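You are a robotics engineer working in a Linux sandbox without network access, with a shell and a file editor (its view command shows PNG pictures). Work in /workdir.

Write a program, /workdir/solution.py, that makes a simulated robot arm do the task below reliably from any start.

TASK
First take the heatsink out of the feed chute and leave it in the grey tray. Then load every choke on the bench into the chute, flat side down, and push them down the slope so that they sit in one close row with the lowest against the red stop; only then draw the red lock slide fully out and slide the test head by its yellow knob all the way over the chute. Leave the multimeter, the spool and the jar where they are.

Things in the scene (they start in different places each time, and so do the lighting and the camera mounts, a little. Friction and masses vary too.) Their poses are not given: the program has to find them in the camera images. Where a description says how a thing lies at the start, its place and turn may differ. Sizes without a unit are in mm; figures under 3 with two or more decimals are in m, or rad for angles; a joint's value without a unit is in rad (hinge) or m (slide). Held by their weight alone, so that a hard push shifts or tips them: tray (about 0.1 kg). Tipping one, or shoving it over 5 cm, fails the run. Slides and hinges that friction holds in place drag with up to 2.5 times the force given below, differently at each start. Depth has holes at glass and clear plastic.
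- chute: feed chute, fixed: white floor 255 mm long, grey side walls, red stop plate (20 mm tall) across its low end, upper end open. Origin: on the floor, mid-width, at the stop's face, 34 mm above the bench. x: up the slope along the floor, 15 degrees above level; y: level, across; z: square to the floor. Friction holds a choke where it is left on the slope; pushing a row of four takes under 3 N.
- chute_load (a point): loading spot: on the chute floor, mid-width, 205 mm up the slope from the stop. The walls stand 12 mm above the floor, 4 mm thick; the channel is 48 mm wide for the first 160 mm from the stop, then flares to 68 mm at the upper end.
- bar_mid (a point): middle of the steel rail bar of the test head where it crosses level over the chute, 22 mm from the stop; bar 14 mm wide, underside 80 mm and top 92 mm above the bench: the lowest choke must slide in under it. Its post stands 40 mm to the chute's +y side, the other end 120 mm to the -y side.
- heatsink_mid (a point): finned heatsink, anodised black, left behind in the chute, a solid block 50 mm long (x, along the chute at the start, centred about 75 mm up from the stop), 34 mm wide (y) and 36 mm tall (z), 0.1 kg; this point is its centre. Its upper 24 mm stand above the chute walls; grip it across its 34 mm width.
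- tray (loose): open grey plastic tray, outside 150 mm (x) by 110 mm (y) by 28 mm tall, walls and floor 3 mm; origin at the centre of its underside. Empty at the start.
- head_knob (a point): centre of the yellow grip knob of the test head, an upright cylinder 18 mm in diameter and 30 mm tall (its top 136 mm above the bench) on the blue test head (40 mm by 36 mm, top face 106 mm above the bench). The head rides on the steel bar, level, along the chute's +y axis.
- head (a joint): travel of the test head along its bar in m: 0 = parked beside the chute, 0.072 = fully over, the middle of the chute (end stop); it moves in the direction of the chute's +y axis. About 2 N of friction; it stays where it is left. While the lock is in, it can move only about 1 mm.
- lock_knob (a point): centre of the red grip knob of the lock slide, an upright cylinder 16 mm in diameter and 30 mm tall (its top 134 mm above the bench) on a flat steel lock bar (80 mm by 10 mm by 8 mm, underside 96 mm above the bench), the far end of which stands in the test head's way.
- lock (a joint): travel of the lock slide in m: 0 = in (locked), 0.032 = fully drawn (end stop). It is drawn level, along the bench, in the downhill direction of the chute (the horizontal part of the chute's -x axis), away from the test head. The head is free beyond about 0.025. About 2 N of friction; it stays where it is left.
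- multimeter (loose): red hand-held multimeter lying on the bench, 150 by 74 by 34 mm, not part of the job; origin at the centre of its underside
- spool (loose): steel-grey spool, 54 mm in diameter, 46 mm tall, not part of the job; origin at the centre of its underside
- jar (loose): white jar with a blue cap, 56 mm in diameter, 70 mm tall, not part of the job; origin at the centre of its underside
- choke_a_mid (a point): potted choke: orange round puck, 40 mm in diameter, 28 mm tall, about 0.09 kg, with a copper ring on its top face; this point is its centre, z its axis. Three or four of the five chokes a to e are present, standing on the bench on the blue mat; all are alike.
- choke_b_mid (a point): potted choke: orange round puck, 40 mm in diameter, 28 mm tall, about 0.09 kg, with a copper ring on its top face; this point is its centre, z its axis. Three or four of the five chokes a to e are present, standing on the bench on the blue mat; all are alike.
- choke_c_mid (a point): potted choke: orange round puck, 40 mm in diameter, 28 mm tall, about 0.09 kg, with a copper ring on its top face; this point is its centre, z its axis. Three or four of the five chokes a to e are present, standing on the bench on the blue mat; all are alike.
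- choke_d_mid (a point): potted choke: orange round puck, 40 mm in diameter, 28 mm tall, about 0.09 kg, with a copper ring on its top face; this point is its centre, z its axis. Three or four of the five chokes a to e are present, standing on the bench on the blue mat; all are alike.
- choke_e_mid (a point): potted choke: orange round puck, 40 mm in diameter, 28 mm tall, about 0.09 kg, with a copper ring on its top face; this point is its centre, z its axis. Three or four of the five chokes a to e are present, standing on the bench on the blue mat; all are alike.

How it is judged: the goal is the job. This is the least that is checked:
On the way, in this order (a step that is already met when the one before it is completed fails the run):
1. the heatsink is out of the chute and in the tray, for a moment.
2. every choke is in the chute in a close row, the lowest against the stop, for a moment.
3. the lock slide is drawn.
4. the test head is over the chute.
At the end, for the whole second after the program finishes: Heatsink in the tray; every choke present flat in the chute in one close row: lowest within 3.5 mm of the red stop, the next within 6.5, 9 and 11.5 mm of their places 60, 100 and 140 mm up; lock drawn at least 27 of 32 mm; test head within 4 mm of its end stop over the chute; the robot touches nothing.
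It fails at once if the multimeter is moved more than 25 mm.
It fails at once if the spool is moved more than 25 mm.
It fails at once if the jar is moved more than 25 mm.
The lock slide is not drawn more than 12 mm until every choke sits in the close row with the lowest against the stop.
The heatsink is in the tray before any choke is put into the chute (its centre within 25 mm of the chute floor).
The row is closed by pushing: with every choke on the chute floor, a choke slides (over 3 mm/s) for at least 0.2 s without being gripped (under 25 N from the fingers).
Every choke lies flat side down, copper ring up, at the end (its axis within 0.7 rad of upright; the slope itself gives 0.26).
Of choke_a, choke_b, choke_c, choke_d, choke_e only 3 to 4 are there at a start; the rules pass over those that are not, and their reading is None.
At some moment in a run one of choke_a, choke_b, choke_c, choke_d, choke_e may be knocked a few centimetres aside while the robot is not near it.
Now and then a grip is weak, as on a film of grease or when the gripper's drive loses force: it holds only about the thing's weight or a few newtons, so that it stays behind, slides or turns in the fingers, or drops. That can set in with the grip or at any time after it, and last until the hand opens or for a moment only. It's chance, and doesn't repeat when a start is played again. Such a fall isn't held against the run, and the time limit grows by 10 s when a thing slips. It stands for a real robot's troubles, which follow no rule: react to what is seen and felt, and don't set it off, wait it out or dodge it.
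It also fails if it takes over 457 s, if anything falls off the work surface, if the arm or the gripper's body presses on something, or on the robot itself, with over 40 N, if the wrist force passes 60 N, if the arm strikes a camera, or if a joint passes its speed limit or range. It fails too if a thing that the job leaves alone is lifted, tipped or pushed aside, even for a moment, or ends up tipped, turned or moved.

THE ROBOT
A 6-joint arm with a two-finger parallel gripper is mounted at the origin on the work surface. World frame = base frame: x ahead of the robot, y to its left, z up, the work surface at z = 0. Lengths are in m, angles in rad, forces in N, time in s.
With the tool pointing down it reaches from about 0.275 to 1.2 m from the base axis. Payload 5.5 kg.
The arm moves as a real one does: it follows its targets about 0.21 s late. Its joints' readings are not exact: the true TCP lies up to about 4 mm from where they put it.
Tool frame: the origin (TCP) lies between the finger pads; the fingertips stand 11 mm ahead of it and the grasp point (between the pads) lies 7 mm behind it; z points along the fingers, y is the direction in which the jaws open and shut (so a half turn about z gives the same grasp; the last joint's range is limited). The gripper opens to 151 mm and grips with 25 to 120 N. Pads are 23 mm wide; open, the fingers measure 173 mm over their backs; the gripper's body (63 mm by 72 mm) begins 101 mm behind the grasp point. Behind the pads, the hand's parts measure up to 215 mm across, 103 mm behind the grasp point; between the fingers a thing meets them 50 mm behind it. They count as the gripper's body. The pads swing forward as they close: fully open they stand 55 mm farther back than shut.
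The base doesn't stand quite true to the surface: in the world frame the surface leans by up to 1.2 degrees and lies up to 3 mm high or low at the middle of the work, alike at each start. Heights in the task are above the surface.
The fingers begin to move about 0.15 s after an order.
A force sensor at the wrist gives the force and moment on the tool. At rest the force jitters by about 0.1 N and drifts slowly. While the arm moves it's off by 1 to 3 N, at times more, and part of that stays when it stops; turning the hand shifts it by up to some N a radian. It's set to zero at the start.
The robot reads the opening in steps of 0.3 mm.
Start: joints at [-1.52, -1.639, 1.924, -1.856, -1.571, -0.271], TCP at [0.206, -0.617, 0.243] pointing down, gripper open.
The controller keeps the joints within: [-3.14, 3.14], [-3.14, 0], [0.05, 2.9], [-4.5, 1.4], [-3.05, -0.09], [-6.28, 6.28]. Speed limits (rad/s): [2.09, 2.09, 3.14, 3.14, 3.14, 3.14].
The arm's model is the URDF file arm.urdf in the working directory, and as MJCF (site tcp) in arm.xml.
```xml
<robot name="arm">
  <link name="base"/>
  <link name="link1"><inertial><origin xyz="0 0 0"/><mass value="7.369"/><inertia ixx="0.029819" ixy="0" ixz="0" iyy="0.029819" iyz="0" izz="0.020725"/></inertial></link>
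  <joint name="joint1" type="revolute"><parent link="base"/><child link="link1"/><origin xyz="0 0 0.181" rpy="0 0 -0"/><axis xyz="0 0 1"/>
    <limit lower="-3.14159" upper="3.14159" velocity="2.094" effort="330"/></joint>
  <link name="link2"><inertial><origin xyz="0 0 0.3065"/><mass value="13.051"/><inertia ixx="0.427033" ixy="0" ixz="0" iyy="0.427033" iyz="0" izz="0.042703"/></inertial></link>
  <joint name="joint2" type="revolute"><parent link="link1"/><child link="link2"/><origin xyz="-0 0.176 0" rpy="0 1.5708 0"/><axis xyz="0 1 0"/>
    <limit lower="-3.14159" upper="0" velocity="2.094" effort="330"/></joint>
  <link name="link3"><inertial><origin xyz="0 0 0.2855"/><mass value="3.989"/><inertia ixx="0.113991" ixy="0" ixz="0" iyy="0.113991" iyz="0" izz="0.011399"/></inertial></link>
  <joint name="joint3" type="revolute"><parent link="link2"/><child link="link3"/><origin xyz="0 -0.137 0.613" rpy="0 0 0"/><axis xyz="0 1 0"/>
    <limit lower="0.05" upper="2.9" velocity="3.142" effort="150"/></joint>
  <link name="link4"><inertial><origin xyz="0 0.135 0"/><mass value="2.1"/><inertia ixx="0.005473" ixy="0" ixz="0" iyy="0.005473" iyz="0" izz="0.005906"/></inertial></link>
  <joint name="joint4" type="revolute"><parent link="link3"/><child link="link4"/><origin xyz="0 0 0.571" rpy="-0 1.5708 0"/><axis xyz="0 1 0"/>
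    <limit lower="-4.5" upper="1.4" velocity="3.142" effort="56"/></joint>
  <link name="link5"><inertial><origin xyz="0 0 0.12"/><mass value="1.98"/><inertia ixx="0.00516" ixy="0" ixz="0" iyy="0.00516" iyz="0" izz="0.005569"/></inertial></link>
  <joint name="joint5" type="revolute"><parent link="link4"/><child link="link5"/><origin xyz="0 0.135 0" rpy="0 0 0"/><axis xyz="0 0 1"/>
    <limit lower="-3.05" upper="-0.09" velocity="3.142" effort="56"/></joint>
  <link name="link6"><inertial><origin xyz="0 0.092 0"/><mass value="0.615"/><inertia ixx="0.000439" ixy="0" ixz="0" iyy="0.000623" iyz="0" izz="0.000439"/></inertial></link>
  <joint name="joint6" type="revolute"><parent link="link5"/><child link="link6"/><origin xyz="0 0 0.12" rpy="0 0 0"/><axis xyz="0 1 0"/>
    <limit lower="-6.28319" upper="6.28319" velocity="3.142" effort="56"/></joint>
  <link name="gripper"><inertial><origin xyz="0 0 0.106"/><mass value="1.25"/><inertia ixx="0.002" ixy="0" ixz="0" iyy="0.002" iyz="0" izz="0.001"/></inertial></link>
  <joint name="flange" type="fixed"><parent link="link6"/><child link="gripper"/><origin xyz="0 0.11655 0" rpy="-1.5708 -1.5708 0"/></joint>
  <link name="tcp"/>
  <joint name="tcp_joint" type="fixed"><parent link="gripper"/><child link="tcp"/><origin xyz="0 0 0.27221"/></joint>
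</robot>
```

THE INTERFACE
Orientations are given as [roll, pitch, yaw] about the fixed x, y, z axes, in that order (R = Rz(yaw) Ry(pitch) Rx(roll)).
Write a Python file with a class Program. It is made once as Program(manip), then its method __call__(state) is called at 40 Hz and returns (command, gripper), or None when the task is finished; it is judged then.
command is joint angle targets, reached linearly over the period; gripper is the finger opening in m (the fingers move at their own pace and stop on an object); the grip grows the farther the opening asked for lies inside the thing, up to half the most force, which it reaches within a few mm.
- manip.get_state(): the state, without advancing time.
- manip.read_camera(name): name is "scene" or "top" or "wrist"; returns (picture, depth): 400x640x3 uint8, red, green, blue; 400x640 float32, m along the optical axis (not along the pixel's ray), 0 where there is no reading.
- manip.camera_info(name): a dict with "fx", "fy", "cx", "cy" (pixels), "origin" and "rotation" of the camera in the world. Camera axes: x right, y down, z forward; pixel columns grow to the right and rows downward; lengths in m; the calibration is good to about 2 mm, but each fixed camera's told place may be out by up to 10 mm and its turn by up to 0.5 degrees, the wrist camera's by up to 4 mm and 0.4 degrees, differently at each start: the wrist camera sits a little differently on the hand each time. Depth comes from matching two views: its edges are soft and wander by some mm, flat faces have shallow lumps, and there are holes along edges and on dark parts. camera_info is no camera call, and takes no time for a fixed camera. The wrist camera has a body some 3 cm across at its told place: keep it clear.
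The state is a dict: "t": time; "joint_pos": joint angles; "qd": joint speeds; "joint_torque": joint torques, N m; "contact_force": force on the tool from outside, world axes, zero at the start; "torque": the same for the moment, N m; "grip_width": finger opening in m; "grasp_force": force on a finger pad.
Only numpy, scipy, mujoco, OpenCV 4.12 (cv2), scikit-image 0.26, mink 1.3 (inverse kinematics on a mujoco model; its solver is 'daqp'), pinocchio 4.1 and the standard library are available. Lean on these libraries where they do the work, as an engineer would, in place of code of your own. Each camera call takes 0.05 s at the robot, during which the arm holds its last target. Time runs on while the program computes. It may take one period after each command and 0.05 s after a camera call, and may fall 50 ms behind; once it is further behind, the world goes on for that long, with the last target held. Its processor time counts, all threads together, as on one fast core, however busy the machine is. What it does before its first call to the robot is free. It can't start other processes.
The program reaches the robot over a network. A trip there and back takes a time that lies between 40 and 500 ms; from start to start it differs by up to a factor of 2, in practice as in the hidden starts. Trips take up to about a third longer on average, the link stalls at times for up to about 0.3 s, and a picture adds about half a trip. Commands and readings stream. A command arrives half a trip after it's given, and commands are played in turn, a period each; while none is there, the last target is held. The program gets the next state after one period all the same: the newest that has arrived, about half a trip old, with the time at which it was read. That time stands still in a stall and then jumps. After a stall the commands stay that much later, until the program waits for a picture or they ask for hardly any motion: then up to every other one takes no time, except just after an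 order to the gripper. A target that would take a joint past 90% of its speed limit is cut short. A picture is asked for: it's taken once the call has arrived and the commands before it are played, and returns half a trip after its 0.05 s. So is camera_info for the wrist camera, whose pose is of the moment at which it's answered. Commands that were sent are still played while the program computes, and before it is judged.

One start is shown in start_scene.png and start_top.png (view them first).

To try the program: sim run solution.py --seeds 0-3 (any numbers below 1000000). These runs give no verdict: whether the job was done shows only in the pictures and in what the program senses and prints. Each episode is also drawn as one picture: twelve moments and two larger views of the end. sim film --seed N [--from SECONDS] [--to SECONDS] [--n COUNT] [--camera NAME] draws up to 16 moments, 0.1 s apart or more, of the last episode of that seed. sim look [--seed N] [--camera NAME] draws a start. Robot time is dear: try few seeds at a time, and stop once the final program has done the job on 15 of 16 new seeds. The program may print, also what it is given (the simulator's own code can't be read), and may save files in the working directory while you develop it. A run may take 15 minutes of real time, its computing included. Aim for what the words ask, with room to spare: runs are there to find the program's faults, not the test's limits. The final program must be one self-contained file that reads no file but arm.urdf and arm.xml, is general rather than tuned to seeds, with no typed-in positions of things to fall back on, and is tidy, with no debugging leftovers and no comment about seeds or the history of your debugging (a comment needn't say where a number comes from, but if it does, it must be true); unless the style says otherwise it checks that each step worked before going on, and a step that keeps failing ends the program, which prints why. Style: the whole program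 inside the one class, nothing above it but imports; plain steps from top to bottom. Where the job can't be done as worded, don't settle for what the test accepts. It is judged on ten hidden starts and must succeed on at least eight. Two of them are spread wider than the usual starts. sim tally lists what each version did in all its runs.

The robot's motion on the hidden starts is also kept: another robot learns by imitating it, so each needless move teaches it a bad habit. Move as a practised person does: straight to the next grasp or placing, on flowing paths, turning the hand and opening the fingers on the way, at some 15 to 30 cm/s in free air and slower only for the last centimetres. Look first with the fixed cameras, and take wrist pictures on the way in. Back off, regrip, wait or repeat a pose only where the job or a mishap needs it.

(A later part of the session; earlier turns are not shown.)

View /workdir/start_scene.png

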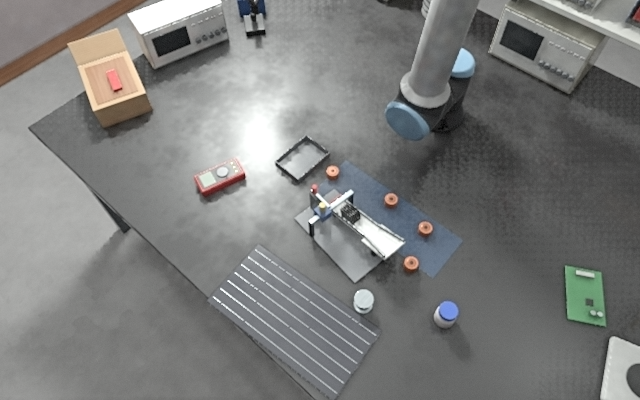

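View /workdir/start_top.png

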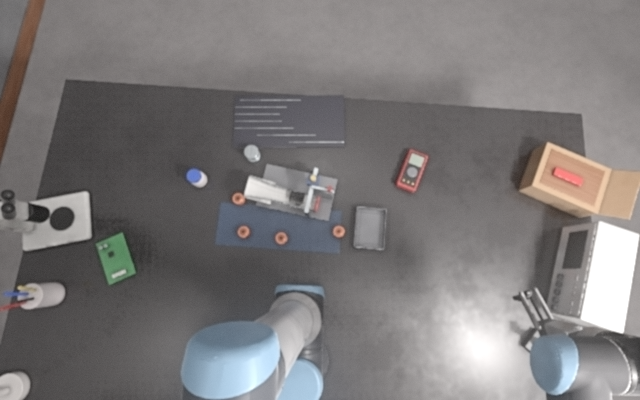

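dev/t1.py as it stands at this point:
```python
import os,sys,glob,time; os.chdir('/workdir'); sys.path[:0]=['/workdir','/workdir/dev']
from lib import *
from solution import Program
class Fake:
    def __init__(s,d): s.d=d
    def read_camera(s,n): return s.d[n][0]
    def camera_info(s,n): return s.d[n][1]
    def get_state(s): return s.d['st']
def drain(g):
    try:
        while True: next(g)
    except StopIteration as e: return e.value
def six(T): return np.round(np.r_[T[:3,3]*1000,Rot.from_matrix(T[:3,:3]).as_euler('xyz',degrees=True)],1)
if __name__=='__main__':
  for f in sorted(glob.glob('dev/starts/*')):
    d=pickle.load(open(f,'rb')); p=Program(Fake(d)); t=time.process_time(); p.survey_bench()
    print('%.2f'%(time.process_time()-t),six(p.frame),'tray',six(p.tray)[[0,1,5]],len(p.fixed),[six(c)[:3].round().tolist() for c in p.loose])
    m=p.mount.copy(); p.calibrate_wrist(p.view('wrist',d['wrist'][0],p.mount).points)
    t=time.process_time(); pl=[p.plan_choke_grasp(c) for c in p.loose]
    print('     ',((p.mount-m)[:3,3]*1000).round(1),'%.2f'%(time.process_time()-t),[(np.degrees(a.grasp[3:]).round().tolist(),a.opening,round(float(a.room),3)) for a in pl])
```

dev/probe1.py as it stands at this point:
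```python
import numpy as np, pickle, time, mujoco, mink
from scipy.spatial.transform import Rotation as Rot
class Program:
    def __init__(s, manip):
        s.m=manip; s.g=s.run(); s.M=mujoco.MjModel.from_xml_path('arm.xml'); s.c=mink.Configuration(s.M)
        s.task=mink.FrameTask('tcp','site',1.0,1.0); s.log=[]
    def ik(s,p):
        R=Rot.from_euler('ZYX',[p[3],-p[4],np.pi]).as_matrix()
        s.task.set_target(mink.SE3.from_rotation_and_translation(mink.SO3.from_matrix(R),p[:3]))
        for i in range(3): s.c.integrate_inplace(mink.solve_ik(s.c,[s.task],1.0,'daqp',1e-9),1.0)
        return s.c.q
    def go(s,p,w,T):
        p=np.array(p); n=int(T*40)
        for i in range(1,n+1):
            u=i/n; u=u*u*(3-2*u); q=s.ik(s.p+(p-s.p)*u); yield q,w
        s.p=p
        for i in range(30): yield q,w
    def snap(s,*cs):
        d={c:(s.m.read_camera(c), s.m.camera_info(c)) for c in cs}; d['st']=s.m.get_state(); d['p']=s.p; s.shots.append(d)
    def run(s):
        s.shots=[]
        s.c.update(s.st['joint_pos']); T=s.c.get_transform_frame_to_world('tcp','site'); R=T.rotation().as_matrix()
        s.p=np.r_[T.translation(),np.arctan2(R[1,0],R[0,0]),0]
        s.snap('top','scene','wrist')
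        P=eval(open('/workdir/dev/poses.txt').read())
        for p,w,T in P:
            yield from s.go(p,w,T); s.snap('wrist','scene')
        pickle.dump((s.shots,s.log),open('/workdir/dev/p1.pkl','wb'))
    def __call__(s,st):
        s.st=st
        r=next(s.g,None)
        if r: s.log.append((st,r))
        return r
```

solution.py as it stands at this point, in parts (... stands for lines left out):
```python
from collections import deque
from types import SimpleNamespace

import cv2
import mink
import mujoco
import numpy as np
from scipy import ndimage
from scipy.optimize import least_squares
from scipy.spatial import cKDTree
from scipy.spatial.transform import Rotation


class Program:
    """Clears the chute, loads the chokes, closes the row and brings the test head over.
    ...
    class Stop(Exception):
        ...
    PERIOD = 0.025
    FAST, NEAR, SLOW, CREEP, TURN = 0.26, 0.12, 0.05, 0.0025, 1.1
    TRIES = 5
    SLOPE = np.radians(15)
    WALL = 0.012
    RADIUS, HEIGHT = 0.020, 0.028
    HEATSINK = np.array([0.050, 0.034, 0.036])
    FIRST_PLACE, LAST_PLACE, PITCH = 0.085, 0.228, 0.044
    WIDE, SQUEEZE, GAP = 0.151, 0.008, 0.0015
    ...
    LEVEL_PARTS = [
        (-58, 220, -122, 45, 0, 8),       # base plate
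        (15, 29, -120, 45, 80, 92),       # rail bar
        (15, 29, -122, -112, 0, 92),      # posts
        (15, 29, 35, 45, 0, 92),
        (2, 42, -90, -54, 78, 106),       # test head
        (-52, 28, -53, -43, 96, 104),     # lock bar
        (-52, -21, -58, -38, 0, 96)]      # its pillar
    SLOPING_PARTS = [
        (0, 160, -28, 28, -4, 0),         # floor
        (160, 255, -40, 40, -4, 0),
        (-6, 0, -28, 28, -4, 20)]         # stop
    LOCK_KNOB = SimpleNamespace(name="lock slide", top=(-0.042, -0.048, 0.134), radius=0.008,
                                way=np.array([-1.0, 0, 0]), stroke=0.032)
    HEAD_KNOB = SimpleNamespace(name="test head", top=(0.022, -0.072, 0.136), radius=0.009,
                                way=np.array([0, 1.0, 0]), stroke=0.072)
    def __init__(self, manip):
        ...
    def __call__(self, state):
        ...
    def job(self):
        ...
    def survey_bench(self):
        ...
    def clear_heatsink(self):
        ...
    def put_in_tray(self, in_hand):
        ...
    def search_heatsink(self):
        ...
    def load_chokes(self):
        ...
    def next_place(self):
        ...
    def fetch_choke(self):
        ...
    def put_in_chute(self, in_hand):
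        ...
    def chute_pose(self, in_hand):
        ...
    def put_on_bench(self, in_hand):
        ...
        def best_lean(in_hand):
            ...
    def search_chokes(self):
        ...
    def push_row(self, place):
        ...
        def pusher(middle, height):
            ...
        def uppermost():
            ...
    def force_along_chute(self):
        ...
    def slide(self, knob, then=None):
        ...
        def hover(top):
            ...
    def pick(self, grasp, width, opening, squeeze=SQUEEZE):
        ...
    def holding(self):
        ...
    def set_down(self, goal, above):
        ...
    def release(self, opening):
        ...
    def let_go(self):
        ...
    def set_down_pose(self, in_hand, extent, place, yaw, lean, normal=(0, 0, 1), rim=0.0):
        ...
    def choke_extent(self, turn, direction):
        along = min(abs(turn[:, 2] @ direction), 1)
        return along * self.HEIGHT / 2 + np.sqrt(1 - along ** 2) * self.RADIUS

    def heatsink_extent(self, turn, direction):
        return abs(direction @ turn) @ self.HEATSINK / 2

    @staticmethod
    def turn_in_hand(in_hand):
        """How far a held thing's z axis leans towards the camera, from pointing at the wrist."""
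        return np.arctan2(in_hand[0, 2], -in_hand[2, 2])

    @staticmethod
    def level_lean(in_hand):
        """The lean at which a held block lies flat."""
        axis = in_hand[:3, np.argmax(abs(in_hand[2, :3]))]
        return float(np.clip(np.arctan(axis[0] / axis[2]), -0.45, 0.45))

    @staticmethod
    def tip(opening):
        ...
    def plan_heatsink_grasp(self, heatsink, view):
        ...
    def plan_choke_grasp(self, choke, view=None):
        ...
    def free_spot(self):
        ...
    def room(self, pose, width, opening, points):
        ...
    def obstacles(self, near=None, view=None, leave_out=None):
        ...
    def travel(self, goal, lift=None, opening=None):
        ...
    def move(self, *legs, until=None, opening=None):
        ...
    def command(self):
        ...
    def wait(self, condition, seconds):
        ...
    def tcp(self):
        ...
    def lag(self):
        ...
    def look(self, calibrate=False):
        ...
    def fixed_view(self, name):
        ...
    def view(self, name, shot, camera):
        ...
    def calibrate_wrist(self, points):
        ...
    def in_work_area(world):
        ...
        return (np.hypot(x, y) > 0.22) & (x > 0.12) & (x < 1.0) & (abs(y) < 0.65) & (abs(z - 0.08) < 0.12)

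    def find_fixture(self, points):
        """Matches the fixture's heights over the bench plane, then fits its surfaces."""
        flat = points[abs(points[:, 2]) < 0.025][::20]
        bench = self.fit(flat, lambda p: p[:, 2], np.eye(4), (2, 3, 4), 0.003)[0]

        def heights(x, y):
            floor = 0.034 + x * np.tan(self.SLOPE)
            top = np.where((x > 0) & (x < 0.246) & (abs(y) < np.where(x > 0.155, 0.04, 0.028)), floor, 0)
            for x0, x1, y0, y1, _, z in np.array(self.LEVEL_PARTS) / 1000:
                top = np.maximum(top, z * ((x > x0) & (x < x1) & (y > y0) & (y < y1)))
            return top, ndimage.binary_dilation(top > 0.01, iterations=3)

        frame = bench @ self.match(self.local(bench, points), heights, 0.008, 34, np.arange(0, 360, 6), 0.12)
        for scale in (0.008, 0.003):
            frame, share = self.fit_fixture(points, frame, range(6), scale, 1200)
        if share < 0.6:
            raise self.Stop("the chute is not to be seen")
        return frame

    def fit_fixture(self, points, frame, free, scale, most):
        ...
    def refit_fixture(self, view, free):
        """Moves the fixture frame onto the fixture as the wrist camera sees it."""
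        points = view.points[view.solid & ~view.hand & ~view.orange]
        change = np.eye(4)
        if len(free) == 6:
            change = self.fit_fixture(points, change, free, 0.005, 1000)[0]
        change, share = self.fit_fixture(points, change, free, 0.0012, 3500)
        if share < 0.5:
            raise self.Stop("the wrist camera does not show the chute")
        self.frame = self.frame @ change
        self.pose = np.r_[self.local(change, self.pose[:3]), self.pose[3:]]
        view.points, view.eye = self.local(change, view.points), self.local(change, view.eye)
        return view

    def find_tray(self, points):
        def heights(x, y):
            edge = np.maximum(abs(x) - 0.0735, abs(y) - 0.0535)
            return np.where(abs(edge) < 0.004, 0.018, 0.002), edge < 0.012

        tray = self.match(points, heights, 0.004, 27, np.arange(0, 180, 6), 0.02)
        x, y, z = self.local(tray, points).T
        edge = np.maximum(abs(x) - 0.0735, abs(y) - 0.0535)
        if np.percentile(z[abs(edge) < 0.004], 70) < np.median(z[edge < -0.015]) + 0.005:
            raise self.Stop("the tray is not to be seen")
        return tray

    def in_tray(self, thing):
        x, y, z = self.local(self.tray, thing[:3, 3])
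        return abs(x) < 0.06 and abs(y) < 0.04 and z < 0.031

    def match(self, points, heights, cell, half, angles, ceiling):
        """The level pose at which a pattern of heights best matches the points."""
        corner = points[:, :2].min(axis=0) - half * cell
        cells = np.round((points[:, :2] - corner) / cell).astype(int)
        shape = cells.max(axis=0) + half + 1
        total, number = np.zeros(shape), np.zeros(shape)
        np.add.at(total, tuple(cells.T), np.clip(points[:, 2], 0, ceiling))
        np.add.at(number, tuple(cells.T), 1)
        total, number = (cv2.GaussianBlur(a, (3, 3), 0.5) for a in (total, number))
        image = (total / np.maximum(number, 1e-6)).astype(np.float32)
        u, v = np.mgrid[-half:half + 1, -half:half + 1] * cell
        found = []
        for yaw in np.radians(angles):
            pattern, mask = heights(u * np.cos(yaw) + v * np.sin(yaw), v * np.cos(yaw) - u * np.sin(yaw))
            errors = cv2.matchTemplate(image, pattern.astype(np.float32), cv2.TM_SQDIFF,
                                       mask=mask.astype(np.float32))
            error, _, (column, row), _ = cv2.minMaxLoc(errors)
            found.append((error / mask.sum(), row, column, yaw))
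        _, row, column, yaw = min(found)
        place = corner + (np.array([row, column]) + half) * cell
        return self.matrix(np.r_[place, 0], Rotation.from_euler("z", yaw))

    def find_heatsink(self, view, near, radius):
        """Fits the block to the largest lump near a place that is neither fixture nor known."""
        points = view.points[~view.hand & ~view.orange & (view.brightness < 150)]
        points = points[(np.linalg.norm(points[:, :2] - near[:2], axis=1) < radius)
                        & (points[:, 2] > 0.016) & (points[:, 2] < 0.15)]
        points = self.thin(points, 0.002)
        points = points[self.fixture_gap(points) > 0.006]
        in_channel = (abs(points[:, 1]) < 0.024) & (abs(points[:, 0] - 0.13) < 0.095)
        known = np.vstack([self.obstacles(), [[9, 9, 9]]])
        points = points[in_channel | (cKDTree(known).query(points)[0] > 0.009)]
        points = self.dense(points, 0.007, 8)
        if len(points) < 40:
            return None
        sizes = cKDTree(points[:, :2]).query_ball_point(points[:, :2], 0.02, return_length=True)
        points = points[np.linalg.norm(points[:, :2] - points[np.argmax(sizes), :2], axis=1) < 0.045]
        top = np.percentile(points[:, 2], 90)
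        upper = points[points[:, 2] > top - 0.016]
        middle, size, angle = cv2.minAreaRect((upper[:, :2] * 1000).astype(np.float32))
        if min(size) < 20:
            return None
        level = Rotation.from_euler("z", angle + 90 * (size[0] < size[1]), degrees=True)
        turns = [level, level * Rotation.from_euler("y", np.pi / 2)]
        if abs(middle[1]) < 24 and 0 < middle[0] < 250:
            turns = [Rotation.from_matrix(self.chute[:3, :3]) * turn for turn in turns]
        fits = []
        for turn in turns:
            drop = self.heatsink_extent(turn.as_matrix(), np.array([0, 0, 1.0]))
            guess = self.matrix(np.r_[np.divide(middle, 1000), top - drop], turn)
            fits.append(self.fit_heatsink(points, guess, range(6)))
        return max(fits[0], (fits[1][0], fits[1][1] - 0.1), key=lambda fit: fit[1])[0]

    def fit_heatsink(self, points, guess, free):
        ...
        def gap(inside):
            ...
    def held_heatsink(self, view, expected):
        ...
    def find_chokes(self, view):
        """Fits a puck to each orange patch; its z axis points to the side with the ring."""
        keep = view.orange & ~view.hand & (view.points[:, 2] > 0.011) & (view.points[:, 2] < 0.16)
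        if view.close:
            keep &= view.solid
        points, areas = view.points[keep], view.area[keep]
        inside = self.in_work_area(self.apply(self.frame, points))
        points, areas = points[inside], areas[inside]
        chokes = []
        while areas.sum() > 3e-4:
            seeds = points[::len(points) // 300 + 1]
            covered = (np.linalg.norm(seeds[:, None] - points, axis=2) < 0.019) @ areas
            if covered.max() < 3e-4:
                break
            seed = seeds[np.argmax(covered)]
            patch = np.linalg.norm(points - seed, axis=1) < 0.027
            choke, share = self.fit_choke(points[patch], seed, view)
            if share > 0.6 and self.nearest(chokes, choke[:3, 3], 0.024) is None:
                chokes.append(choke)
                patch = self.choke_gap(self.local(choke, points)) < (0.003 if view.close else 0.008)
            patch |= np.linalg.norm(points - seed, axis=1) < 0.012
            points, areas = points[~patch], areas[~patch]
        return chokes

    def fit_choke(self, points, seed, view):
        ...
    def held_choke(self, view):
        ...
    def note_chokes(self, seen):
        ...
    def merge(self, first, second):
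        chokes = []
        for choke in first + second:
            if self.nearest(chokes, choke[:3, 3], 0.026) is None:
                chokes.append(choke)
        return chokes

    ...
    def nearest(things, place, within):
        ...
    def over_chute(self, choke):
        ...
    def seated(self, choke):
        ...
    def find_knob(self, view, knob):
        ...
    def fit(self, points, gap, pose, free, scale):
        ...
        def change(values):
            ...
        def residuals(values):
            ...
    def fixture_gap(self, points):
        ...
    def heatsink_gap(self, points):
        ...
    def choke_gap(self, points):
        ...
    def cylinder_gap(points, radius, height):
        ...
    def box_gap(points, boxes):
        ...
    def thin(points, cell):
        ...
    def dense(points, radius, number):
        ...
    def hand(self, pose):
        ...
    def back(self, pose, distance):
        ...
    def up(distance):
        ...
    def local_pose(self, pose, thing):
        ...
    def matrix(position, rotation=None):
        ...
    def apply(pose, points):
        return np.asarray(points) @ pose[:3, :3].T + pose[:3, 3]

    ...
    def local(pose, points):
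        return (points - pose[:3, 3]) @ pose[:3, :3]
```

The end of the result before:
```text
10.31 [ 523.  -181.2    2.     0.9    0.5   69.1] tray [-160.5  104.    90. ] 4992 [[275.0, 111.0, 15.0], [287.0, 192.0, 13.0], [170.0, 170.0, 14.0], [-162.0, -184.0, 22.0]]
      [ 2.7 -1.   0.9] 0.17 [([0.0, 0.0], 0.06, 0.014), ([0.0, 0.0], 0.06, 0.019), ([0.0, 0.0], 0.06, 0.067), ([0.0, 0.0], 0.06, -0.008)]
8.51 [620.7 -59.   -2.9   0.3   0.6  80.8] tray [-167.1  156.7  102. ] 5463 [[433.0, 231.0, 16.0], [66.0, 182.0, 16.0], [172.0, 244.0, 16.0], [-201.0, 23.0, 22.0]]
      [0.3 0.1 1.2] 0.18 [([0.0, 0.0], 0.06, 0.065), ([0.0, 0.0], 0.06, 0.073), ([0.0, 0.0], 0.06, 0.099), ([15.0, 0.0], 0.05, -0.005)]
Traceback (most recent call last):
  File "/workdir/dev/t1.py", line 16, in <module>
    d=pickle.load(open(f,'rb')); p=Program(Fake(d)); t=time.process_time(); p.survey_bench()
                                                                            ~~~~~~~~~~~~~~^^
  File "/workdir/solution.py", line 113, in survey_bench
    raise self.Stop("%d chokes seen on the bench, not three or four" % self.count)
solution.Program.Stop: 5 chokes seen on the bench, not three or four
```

```bash
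cd /workdir/dev; cat > prof.py <<'E'
from t1 import *
import cProfile,pstats
d=pickle.load(open('dev/starts/0.pkl','rb')); p=Program(Fake(d))
cProfile.run('p.survey_bench()','/tmp/pr'); pstats.Stats('/tmp/pr').sort_stats('cumtime').print_stats(22)
E
OMP_NUM_THREADS=1 python prof.py | cut -c1-150; env | grep -i thread
```

```text
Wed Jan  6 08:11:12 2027    /tmp/pr

         56036 function calls (55937 primitive calls) in 9.145 seconds

   Ordered by: cumulative time
   List reduced from 349 to 22 due to restriction <22>

   ncalls  tottime  percall  cumtime  percall filename:lineno(function)
        1    0.000    0.000    9.145    9.145 {built-in method builtins.exec}
        1    0.000    0.000    9.145    9.145 <string>:1(<module>)
        1    0.033    0.033    9.145    9.145 /workdir/solution.py:85(survey_bench)
        3    0.039    0.013    7.637    2.546 /workdir/solution.py:744(match)
      150    7.273    0.048    7.273    0.048 {matchTemplate}
        1    0.002    0.002    4.253    4.253 /workdir/solution.py:728(find_tray)
        2    0.009    0.004    4.023    2.011 /workdir/solution.py:687(find_fixture)
        6    0.000    0.000    0.583    0.097 /workdir/solution.py:920(fit)
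        4    0.017    0.004    0.570    0.142 /workdir/solution.py:706(fit_fixture)
      272    0.008    0.000    0.459    0.002 /workdir/solution.py:932(residuals)
        7    0.431    0.062    0.431    0.062 /workdir/solution.py:1001(apply)
        4    0.106    0.026    0.429    0.107 /workdir/solution.py:647(view)
```

```bash
cd /workdir; wc -l solution.py; cat > /tmp/e.py <<'E'
import re
s=open('/workdir/solution.py').read()
def rep(a,b):
    global s
    assert s.count(a)==1,(s.count(a),a)
    s=s.replace(a,b)
def between(a,b,new):
    global s
    i=s.index(a); j=s.index(b,i); s=s[:i]+new+s[j:]
def save(): open('/workdir/solution.py','w').write(s)
E
cat > /tmp/e1.py <<'E'
exec(open('/tmp/e.py').read())
between('        def heights(x, y):\n            floor','        for scale in (0.008','''        x, y = np.mgrid[-0.07:0.27:0.012, -0.13:0.06:0.012].reshape(2, -1)
        z = (0.034 + x * np.tan(self.SLOPE)) * ((x > 0) & (x < 0.246) & (abs(y) < 0.032))
        for x0, x1, y0, y1, _, top in np.array(self.LEVEL_PARTS) / 1000:
            z = np.maximum(z, top * ((x > x0) & (x < x1) & (y > y0) & (y < y1)))
        frame = bench @ self.match(self.local(bench, points), np.c_[x, y, z], self.HEAD_KNOB.top[:2],
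                                   (0.11, 0.15))
''')
between('    def find_tray','    def in_tray','''    def find_tray(self, points):
        """Matches a thin rim with low ground on both sides of it."""
        t = np.linspace(-0.85, 0.85, 7)
        square = np.vstack([np.c_[t, t * 0 + side] for side in (-1, 1)])
        square = np.vstack([square, square[:, ::-1]])
        pattern = np.vstack([np.c_[square * (np.array([0.0735, 0.0535]) + outward), np.full(len(square), z)]
                             for outward, z in ((0, 0.02), (-0.014, 0.003), (0.012, 0))])
        tray = self.match(points * [1, 1, 0] + np.clip(points, None, 0.02) * [0, 0, 1], pattern,
                          (0, 0.0535), (0.008, 0.0199))
        x, y, z = self.local(tray, points).T
        edge = np.maximum(abs(x) - 0.0735, abs(y) - 0.0535)
        if np.percentile(z[abs(edge) < 0.004], 70) < np.median(z[edge < -0.015]) + 0.005:
            raise self.Stop("the tray is not to be seen")
        return tray

''')
between('    def match(','    def find_heatsink','''    def match(self, points, pattern, anchor, heights):
        """The level pose at which a pattern of points best matches the heights seen.

        The pattern's anchor is tried, at every turn, wherever the height is in the given range.
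        """
        cell = 0.005
        corner = points[:, :2].min(axis=0) - 0.35
        cells = np.round((points[:, :2] - corner) / cell).astype(int)
        shape = cells.max(axis=0) + 70
        index = np.ravel_multi_index(cells.T, shape)
        total, number = (cv2.GaussianBlur(np.bincount(index, w, shape.prod()).reshape(shape), (3, 3), 0.4)
                         for w in (points[:, 2], np.ones(len(index))))
        image = (total / np.maximum(number, 1e-9)).astype(np.float32).ravel()
        starts = np.flatnonzero((image > heights[0]) & (image < heights[1]))
        if len(starts) == 0:
            raise self.Stop("the fixed cameras show an empty bench")
        found = []
        for yaw in np.radians(np.arange(0, 360, 5)):
            turn = np.array([[np.cos(yaw), np.sin(yaw)], [-np.sin(yaw), np.cos(yaw)]])
            offsets = np.round((pattern[:, :2] - anchor) @ turn / cell).astype(int) @ [shape[1], 1]
            errors = abs(image[starts[:, None] + offsets] - pattern[:, 2].astype(np.float32)).sum(axis=1)
            place = corner + np.multiply(np.unravel_index(starts[errors.argmin()], shape), cell)
            found.append((errors.min(), yaw, place - anchor @ turn))
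        _, yaw, place = min(found)
        return self.matrix(np.r_[place, 0], Rotation.from_euler("z", yaw))

''')
rep("from scipy import ndimage\n","")
rep("return np.asarray(points) @ pose[:3, :3].T + pose[:3, 3]","return np.dot(points, pose[:3, :3].T.copy()) + pose[:3, 3]")
rep("return (points - pose[:3, 3]) @ pose[:3, :3]","return np.dot(points - pose[:3, 3], pose[:3, :3].copy())")
rep('''            if share > 0.6 and self.nearest(chokes, choke[:3, 3], 0.024) is None:''','''            x, y, z = (others - choke[:3, 3]).T
            around = abs(np.hypot(x, y) - 0.03) < 0.005
            embedded = np.sum(around & (abs(z - 0.012) < 0.007)) * areas[patch].mean() > 7e-4
            if share > 0.6 and not embedded and self.nearest(chokes, choke[:3, 3], 0.024) is None:''')
rep('''        chokes = []
        while areas''','''        others = view.points[~view.orange & ~view.hand & (view.points[:, 2] > 0.015)]
        chokes = []
        while areas''')
save()
E
python /tmp/e1.py; cd dev; python prof.py | cut -c1-120 | head -24; python t1.py
```

```text
1007 solution.py
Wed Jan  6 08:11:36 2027    /tmp/pr

         51524 function calls (51432 primitive calls) in 1.035 seconds

   Ordered by: cumulative time
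   List reduced from 340 to 22 due to restriction <22>

   ncalls  tottime  percall  cumtime  percall filename:lineno(function)
        1    0.000    0.000    1.035    1.035 {built-in method builtins.exec}
        1    0.001    0.001    1.035    1.035 <string>:1(<module>)
        1    0.017    0.017    1.034    1.034 /workdir/solution.py:84(survey_bench)
        2    0.007    0.003    0.428    0.214 /workdir/solution.py:686(find_fixture)
        6    0.000    0.000    0.345    0.057 /workdir/solution.py:928(fit)
        4    0.008    0.002    0.334    0.083 /workdir/solution.py:703(fit_fixture)
        7    0.293    0.042    0.293    0.042 /workdir/solution.py:1009(apply)
        4    0.072    0.018    0.280    0.070 /workdir/solution.py:646(view)
      279    0.004    0.000    0.274    0.001 /workdir/solution.py:940(residuals)
2.22 [ 523.2 -181.2    1.6    0.5    0.6   68.7] tray [-163.5  103.6   90. ] 5252 [[275.0, 111.0, 15.0], [287.0, 192.0, 13.0], [170.0, 170.0, 14.0]]
      [ 2.7 -1.   0.9] 0.11 [([0.0, 0.0], 0.06, 0.012), ([0.0, 0.0], 0.06, 0.019), ([0.0, 0.0], 0.06, 0.068)]
3.24 [621.3 -59.   -2.7  -0.3   0.7  80.9] tray [-164.9  155.2  -80. ] 5499 [[434.0, 230.0, 14.0], [66.0, 181.0, 14.0], [173.0, 243.0, 14.0], [-206.0, 28.0, 18.0]]
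      [0.3 0.1 1.2] 0.39 [([0.0, 0.0], 0.06, 0.018), ([0.0, 0.0], 0.06, 0.073), ([0.0, 0.0], 0.06, 0.098), ([-15.0, 0.0], 0.06, -0.007)]
2.95 [ 570.2 -102.5  -14.3    0.3   -0.1   71.4] tray [-247.7   62.6  -80. ] 5531 [[299.0, 302.0, 12.0], [182.0, 253.0, 14.0], [121.0, 122.0, 13.0], [4.0, 131.0, 13.0]]
      [ 3.6 -0.5 -0.7] 0.19 [([-15.0, 0.0], 0.06, 0.014), ([0.0, 0.0], 0.06, 0.073), ([0.0, 0.0], 0.06, 0.014), ([0.0, 0.0], 0.06, 0.019)]
2.82 [590.4 -74.   -9.6   0.4   0.5  88.6] tray [-243.8   76.1   95. ] 5814 [[179.0, 137.0, 13.0], [364.0, 159.0, 12.0], [25.0, 142.0, 13.0]]
      [2.1 2.9 0.3] 0.19 [([-15.0, 0.0], 0.06, 0.009), ([-30.0, 0.0], 0.06, 0.012), ([0.0, 0.0], 0.06, 0.03)]
3.17 [546.7 -98.8   6.8   0.7   0.8  70.9] tray [-192.9   75.   -70. ] 5332 [[305.0, 116.0, 14.0], [279.0, 316.0, 15.0], [338.0, 183.0, 17.0]]
      [ 0.2  0.3 -3.6] 0.14 [([0.0, 0.0], 0.06, 0.015), ([-15.0, 0.0], 0.06, 0.012), ([0.0, 0.0], 0.06, 0.014)]
3.26 [ 568.2 -151.7    6.9    1.     0.8   74.7] tray [-114.3  154.9  -85. ] 5583 [[280.0, 222.0, 15.0], [438.0, 252.0, 14.0], [181.0, 119.0, 15.0]]
      [-2.2 -0.7 -2.1] 0.11 [([0.0, 0.0], 0.06, 0.118), ([0.0, 0.0], 0.06, 0.032), ([0.0, 0.0], 0.06, 0.017)]
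2.41 [ 536.4 -124.7    1.5    0.7    0.9   72.8] tray [-226.7  -14.1  -80. ] 5565 [[312.0, 179.0, 13.0], [245.0, 232.0, 12.0], [74.0, 96.0, 13.0], [394.0, 128.0, 13.0]]
      [0.8 1.1 0.4] 0.11 [([0.0, 0.0], 0.06, 0.038), ([0.0, 0.0], 0.06, 0.038), ([0.0, 0.0], 0.06, 0.011), ([0.0, 0.0], 0.06, 0.049)]
2.73 [ 599.9 -178.1   -0.2    0.1    0.6   76.7] tray [-181.7   19.9  -65. ] 5452 [[368.0, 335.0, 14.0], [552.0, 209.0, 13.0], [252.0, 211.0, 12.0], [370.0, 110.0, 13.0]]
      [ 0.5 -1.   2.4] 0.16 [([0.0, 0.0], 0.06, 0.011), ([-60.0, 0.0], 0.06, 0.011), ([0.0, 0.0], 0.06, 0.109), ([0.0, 0.0], 0.06, 0.099)]
2.92 [ 580.7 -177.8   -1.5    0.4    0.9   84.8] tray [-217.8  145.9   85. ] 5838 [[20.0, 169.0, 13.0], [214.0, 168.0, 14.0], [142.0, 113.0, 14.0]]
      [1.6 1.4 0.4] 0.16 [([0.0, 0.0], 0.06, 0.056), ([0.0, 0.0], 0.06, 0.043), ([0.0, 0.0], 0.06, 0.013)]
3.27 [ 590.  -177.4   -3.6   -0.1   -0.    71.3] tray [-159.4  166.7  100. ] 5511 [[382.0, 343.0, 16.0], [170.0, 134.0, 14.0], [316.0, 320.0, 16.0]]
      [ 2.9  2.7 -2.2] 0.11 [([0.0, 0.0], 0.06, 0.034), ([0.0, 0.0], 0.06, 0.032), ([0.0, 0.0], 0.06, 0.034)]
3.00 [612.8 -75.9  -5.3   0.3   0.2  84.3] tray [-250.9   25.6   80. ] 5569 [[81.0, 130.0, 14.0], [37.0, 181.0, 12.0], [1.0, 126.0, 14.0]]
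      [ 0.7 -1.5  0.7] 0.13 [([0.0, 0.0], 0.06, 0.008), ([0.0, 0.0], 0.06, 0.01), ([0.0, 0.0], 0.06, 0.01)]
Traceback (most recent call last):
  File "/workdir/dev/t1.py", line 16, in <module>
    d=pickle.load(open(f,'rb')); p=Program(Fake(d)); t=time.process_time(); p.survey_bench()
                                                                            ~~~~~~~~~~~~~~^^
  File "/workdir/solution.py", line 112, in survey_bench
    raise self.Stop("%d chokes seen on the bench, not three or four" % self.count)
solution.Program.Stop: 5 chokes seen on the bench, not three or four
```

```bash
cd /workdir; cat > /tmp/e1.py <<'E'
exec(open('/tmp/e.py').read())
rep("return np.dot(points, pose[:3, :3].T.copy()) + pose[:3, 3]","""points = np.asarray(points, float)
        if points.size == 0:
            return points
        return cv2.transform(points.reshape(1, -1, 3), pose[:3]).reshape(points.shape)""")
rep('''    @staticmethod
    def local(pose, points):
        return np.dot(points - pose[:3, 3], pose[:3, :3].copy())''','''    def local(self, pose, points):
        return self.apply(np.linalg.inv(pose), points)''')
rep("            if share > 0.6 and not","            print(choke[:3,3].round(3), round(covered.max()*1e4,1), round(np.sum(around & (abs(z - 0.012) < 0.007)) * areas[patch].mean()*1e4,1))#DBG\n            if share > 0.6 and not")
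save()
E
python /tmp/e1.py; cd dev; sed -i 's/t=time.process_time(); p.survey_bench()/t=time.process_time()\n    try: p.survey_bench()\n    except p.Stop as e: print(e); continue/' t1.py; python t1.py | cut -c1-100 | awk '/^\[/{ if ($(NF)>0.5 || $(NF-1)<8) print; next} {print}'
```

```text
[-0.162 -0.183  0.022] 3.9 8.5
1.56 [ 523.2 -181.2    1.6    0.5    0.6   68.7] tray [-163.5  103.6   90. ] 5252 [[275.0, 111.0, 15
      [ 2.7 -1.   0.9] 0.02 [([0.0, 0.0], 0.06, 0.012), ([0.0, 0.0], 0.06, 0.019), ([0.0, 0.0], 0.06
[-0.201  0.023  0.022] 4.4 7.6
[-0.206  0.028  0.018] 3.4 4.3
0.93 [621.3 -59.   -2.7  -0.3   0.7  80.9] tray [-164.9  155.2  -80. ] 5499 [[434.0, 230.0, 14.0], [
      [0.3 0.1 1.2] 0.13 [([0.0, 0.0], 0.06, 0.018), ([0.0, 0.0], 0.06, 0.073), ([0.0, 0.0], 0.06, 0
[-0.219 -0.167  0.022] 5.0 8.5
1.28 [ 570.2 -102.5  -14.3    0.3   -0.1   71.4] tray [-247.7   62.6  -80. ] 5531 [[299.0, 302.0, 12
      [ 3.6 -0.5 -0.7] 0.05 [([-15.0, 0.0], 0.06, 0.014), ([0.0, 0.0], 0.06, 0.073), ([0.0, 0.0], 0.
[-0.293 -0.047  0.022] 4.8 7.7
1.12 [590.4 -74.   -9.6   0.4   0.5  88.6] tray [-243.8   76.1   95. ] 5814 [[179.0, 137.0, 13.0], [
      [2.1 2.9 0.3] 0.05 [([-15.0, 0.0], 0.06, 0.009), ([-30.0, 0.0], 0.06, 0.012), ([0.0, 0.0], 0.0
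[-0.202 -0.042  0.022] 4.2 8.8
1.24 [546.7 -98.8   6.8   0.7   0.8  70.9] tray [-192.9   75.   -70. ] 5332 [[305.0, 116.0, 14.0], [
      [ 0.2  0.3 -3.6] 0.02 [([0.0, 0.0], 0.06, 0.015), ([-15.0, 0.0], 0.06, 0.012), ([0.0, 0.0], 0.
[-0.154 -0.16   0.022] 4.8 12.2
1.60 [ 568.2 -151.7    6.9    1.     0.8   74.7] tray [-114.3  154.9  -85. ] 5583 [[280.0, 222.0, 15
      [-2.2 -0.7 -2.1] 0.04 [([0.0, 0.0], 0.06, 0.118), ([0.0, 0.0], 0.06, 0.032), ([0.0, 0.0], 0.06
[-0.159 -0.161  0.022] 4.1 8.1
1.20 [ 536.4 -124.7    1.5    0.7    0.9   72.8] tray [-226.7  -14.1  -80. ] 5565 [[312.0, 179.0, 13
      [0.8 1.1 0.4] 0.04 [([0.0, 0.0], 0.06, 0.038), ([0.0, 0.0], 0.06, 0.038), ([0.0, 0.0], 0.06, 0
1.21 [ 599.9 -178.1   -0.2    0.1    0.6   76.7] tray [-181.7   19.9  -65. ] 5452 [[368.0, 335.0, 14
      [ 0.5 -1.   2.4] 0.06 [([0.0, 0.0], 0.06, 0.011), ([-60.0, 0.0], 0.06, 0.011), ([0.0, 0.0], 0.
[-0.228 -0.105  0.022] 4.0 8.5
1.50 [ 580.7 -177.8   -1.5    0.4    0.9   84.8] tray [-217.8  145.9   85. ] 5838 [[20.0, 169.0, 13.
      [1.6 1.4 0.4] 0.03 [([0.0, 0.0], 0.06, 0.056), ([0.0, 0.0], 0.06, 0.043), ([0.0, 0.0], 0.06, 0
[-0.155 -0.171  0.021] 4.6 8.1
1.37 [ 590.  -177.4   -3.6   -0.1   -0.    71.3] tray [-159.4  166.7  100. ] 5511 [[382.0, 343.0, 16
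      [ 2.9  2.7 -2.2] 0.03 [([0.0, 0.0], 0.06, 0.034), ([0.0, 0.0], 0.06, 0.032), ([0.0, 0.0], 0.06
[-0.342 -0.12   0.024] 6.4 10.7
1.12 [612.8 -75.9  -5.3   0.3   0.2  84.3] tray [-250.9   25.6   80. ] 5569 [[81.0, 130.0, 14.0], [3
      [ 0.7 -1.5  0.7] 0.04 [([0.0, 0.0], 0.06, 0.008), ([0.0, 0.0], 0.06, 0.01), ([0.0, 0.0], 0.06,
[-0.323 -0.19   0.023] 5.8 6.9
5 chokes seen on the bench, not three or four
[-0.305 -0.031  0.024] 4.8 8.4
1.39 [612.4 -89.6  -4.6   0.3   0.5  69. ] tray [-240.3   90.1  -65. ] 5547 [[165.0, 192.0, 14.0], [
      [ 3.6 -1.  -1.3] 0.04 [([0.0, 0.0], 0.06, 0.052), ([0.0, 0.0], 0.06, 0.053), ([0.0, 0.0], 0.06
```

```bash
cd /workdir; sed -i '/#DBG/d' solution.py; cat > /tmp/e1.py <<'E'
exec(open('/tmp/e.py').read())
rep("areas[patch].mean() > 7e-4","areas[patch].mean() > 0.8 * covered.max()")
rep('''            change = self.fit_fixture(points, change, free, 0.005, 1000)[0]''','''            for scale in (0.01, 0.004):
                change = self.fit_fixture(points, change, free, scale, 600)[0]''')
save()
E
python /tmp/e1.py; cd dev; python t1.py | grep -c tray; cat > t2.py <<'E'
from t1 import *
S,L=pickle.load(open('dev/p1.pkl','rb'))
f=Fake(S[0]); p=Program(f); p.survey_bench(); p.calibrate_wrist(p.view('wrist',S[0]['wrist'][0],p.mount).points)
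F0=p.frame.copy(); print(six(F0))
for i in range(1,8):
    p.frame=F0.copy(); f.d=S[i]; p.state=S[i]['st']; p.arm.update(S[i]['st']['joint_pos'])
    t=time.process_time(); v=drain(p.look()); t1=time.process_time(); v=p.refit_fixture(v,range(6)); t2=time.process_time()
    pts=v.points[v.solid&~v.hand&~v.orange]
    print(i,six(p.frame),'%.2f %.2f'%(t1-t,t2-t1), p.fit_fixture(pts,np.eye(4),range(6),.0012,3500)[1])
    t=time.process_time(); h=p.find_heatsink(v,p.apply(p.chute,[.075,0,.018]),.05); t1=time.process_time()
    if h is not None: print('   hs',six(np.linalg.inv(p.chute)@h),'%.2f'%(t1-t), p.plan_heatsink_grasp(h,v))
    t=time.process_time();print('   ch',[(c[:3,3]*1000).round(1).tolist()+[c[2,2].round(3).item()] for c in p.find_chokes(v)],'%.2f'%(time.process_time()-t))
    for k in (p.LOCK_KNOB,p.HEAD_KNOB):
        try: print('   ',k.name,p.find_knob(v,k)*1000)
        except p.Stop: pass
E
python t2.py
```

```text
13
[ 523.1 -180.6    1.9    0.9    0.5   68.5]
1 [ 528.2 -181.2   -2.6    1.7   -0.1   69.6] 0.04 0.55 0.8502287503009872
   hs [  75.2    1.8   13.4    0.2   -0.2 -179.2] 0.18 (array([0.0691, 0.0018, 0.0785, 0.0126, 0.    ]), np.float64(0.034))
   ch [[168.7, 167.5, 8.8, 1.0]] 0.07
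    lock slide [-42.9132 -47.44   134.6551]
    test head [ 23.1053 -70.5015 136.1322]
2 [ 528.9 -182.1   -2.     1.9    0.    69.7] 0.19 0.76 0.845580404685836
   hs [ 75.7   3.4  14.5  -2.8   0.1 179.2] 0.19 (array([ 0.0693,  0.0034,  0.0798, -0.0005,  0.    ]), np.float64(0.034))
   ch [[170.4, 166.6, 8.1, 1.0], [274.5, 107.7, 8.0, 1.0], [286.7, 185.3, 6.7, 0.999]] 0.70
3 [ 524.2 -187.4   -0.2    1.7    0.9   68.4] 0.19 0.96 0.8787234042553191
   hs [80.5  2.9 12.8  5.2 -1.6 -0.3] 0.18 (array([0.0745, 0.0029, 0.0793, 0.0207, 0.    ]), np.float64(0.034))
   ch [[287.9, 190.1, 9.9, 1.0], [278.8, 111.2, 10.9, 1.0], [173.6, 168.2, 9.8, 1.0]] 0.54
4 [ 529.1 -184.8    1.1    2.2    0.8   70. ] 0.21 0.53 0.847074122236671
   hs [ 70.6 -15.   10.6   5.3  -2.   -0.2] 0.23 (array([ 0.0654, -0.015 ,  0.0747,  0.023 ,  0.    ]), np.float64(0.034))
   ch [[288.2, 185.0, 6.7, 0.999], [277.5, 106.6, 8.6, 0.999], [172.0, 166.0, 7.0, 1.0]] 0.98
5 [ 531.3 -183.    -4.3    0.9    0.8   69.1] 0.17 0.72 0.9671219018715225
   hs [  74.8    3.3   17.    -0.5    0.5 -179.8] 0.19 (array([0.0678, 0.0033, 0.0819, 0.0061, 0.    ]), np.float64(0.034))
   ch [[285.0, 188.1, 14.2, 1.0], [270.0, 110.5, 14.3, 1.0], [167.7, 170.1, 14.2, 1.0]] 0.81
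    lock slide [-30.5011 -41.6864 128.4282]
    test head [ 22.1677 -71.7083 136.1897]
6 [ 531.  -183.    -4.3    0.8    0.8   69.9] 0.19 0.55 0.9636955433149724
   hs [ 75.4   1.8  17.1   0.    0.3 179. ] 0.16 (array([ 0.0684,  0.0018,  0.0822, -0.0172,  0.    ]), np.float64(0.034))
   ch [[284.3, 184.2, 14.4, 1.0], [170.3, 167.3, 14.3, 1.0], [274.6, 109.7, 14.4, 1.0]] 1.01
    test head [ 35.2795 -63.0071 130.0567]
7 [ 530.8 -179.5   -4.7    0.9    0.3   68.6] 0.17 0.44 0.9724938875305623
   ch [] 0.02
    lock slide [-43.0687 -48.4398 134.0774]
```

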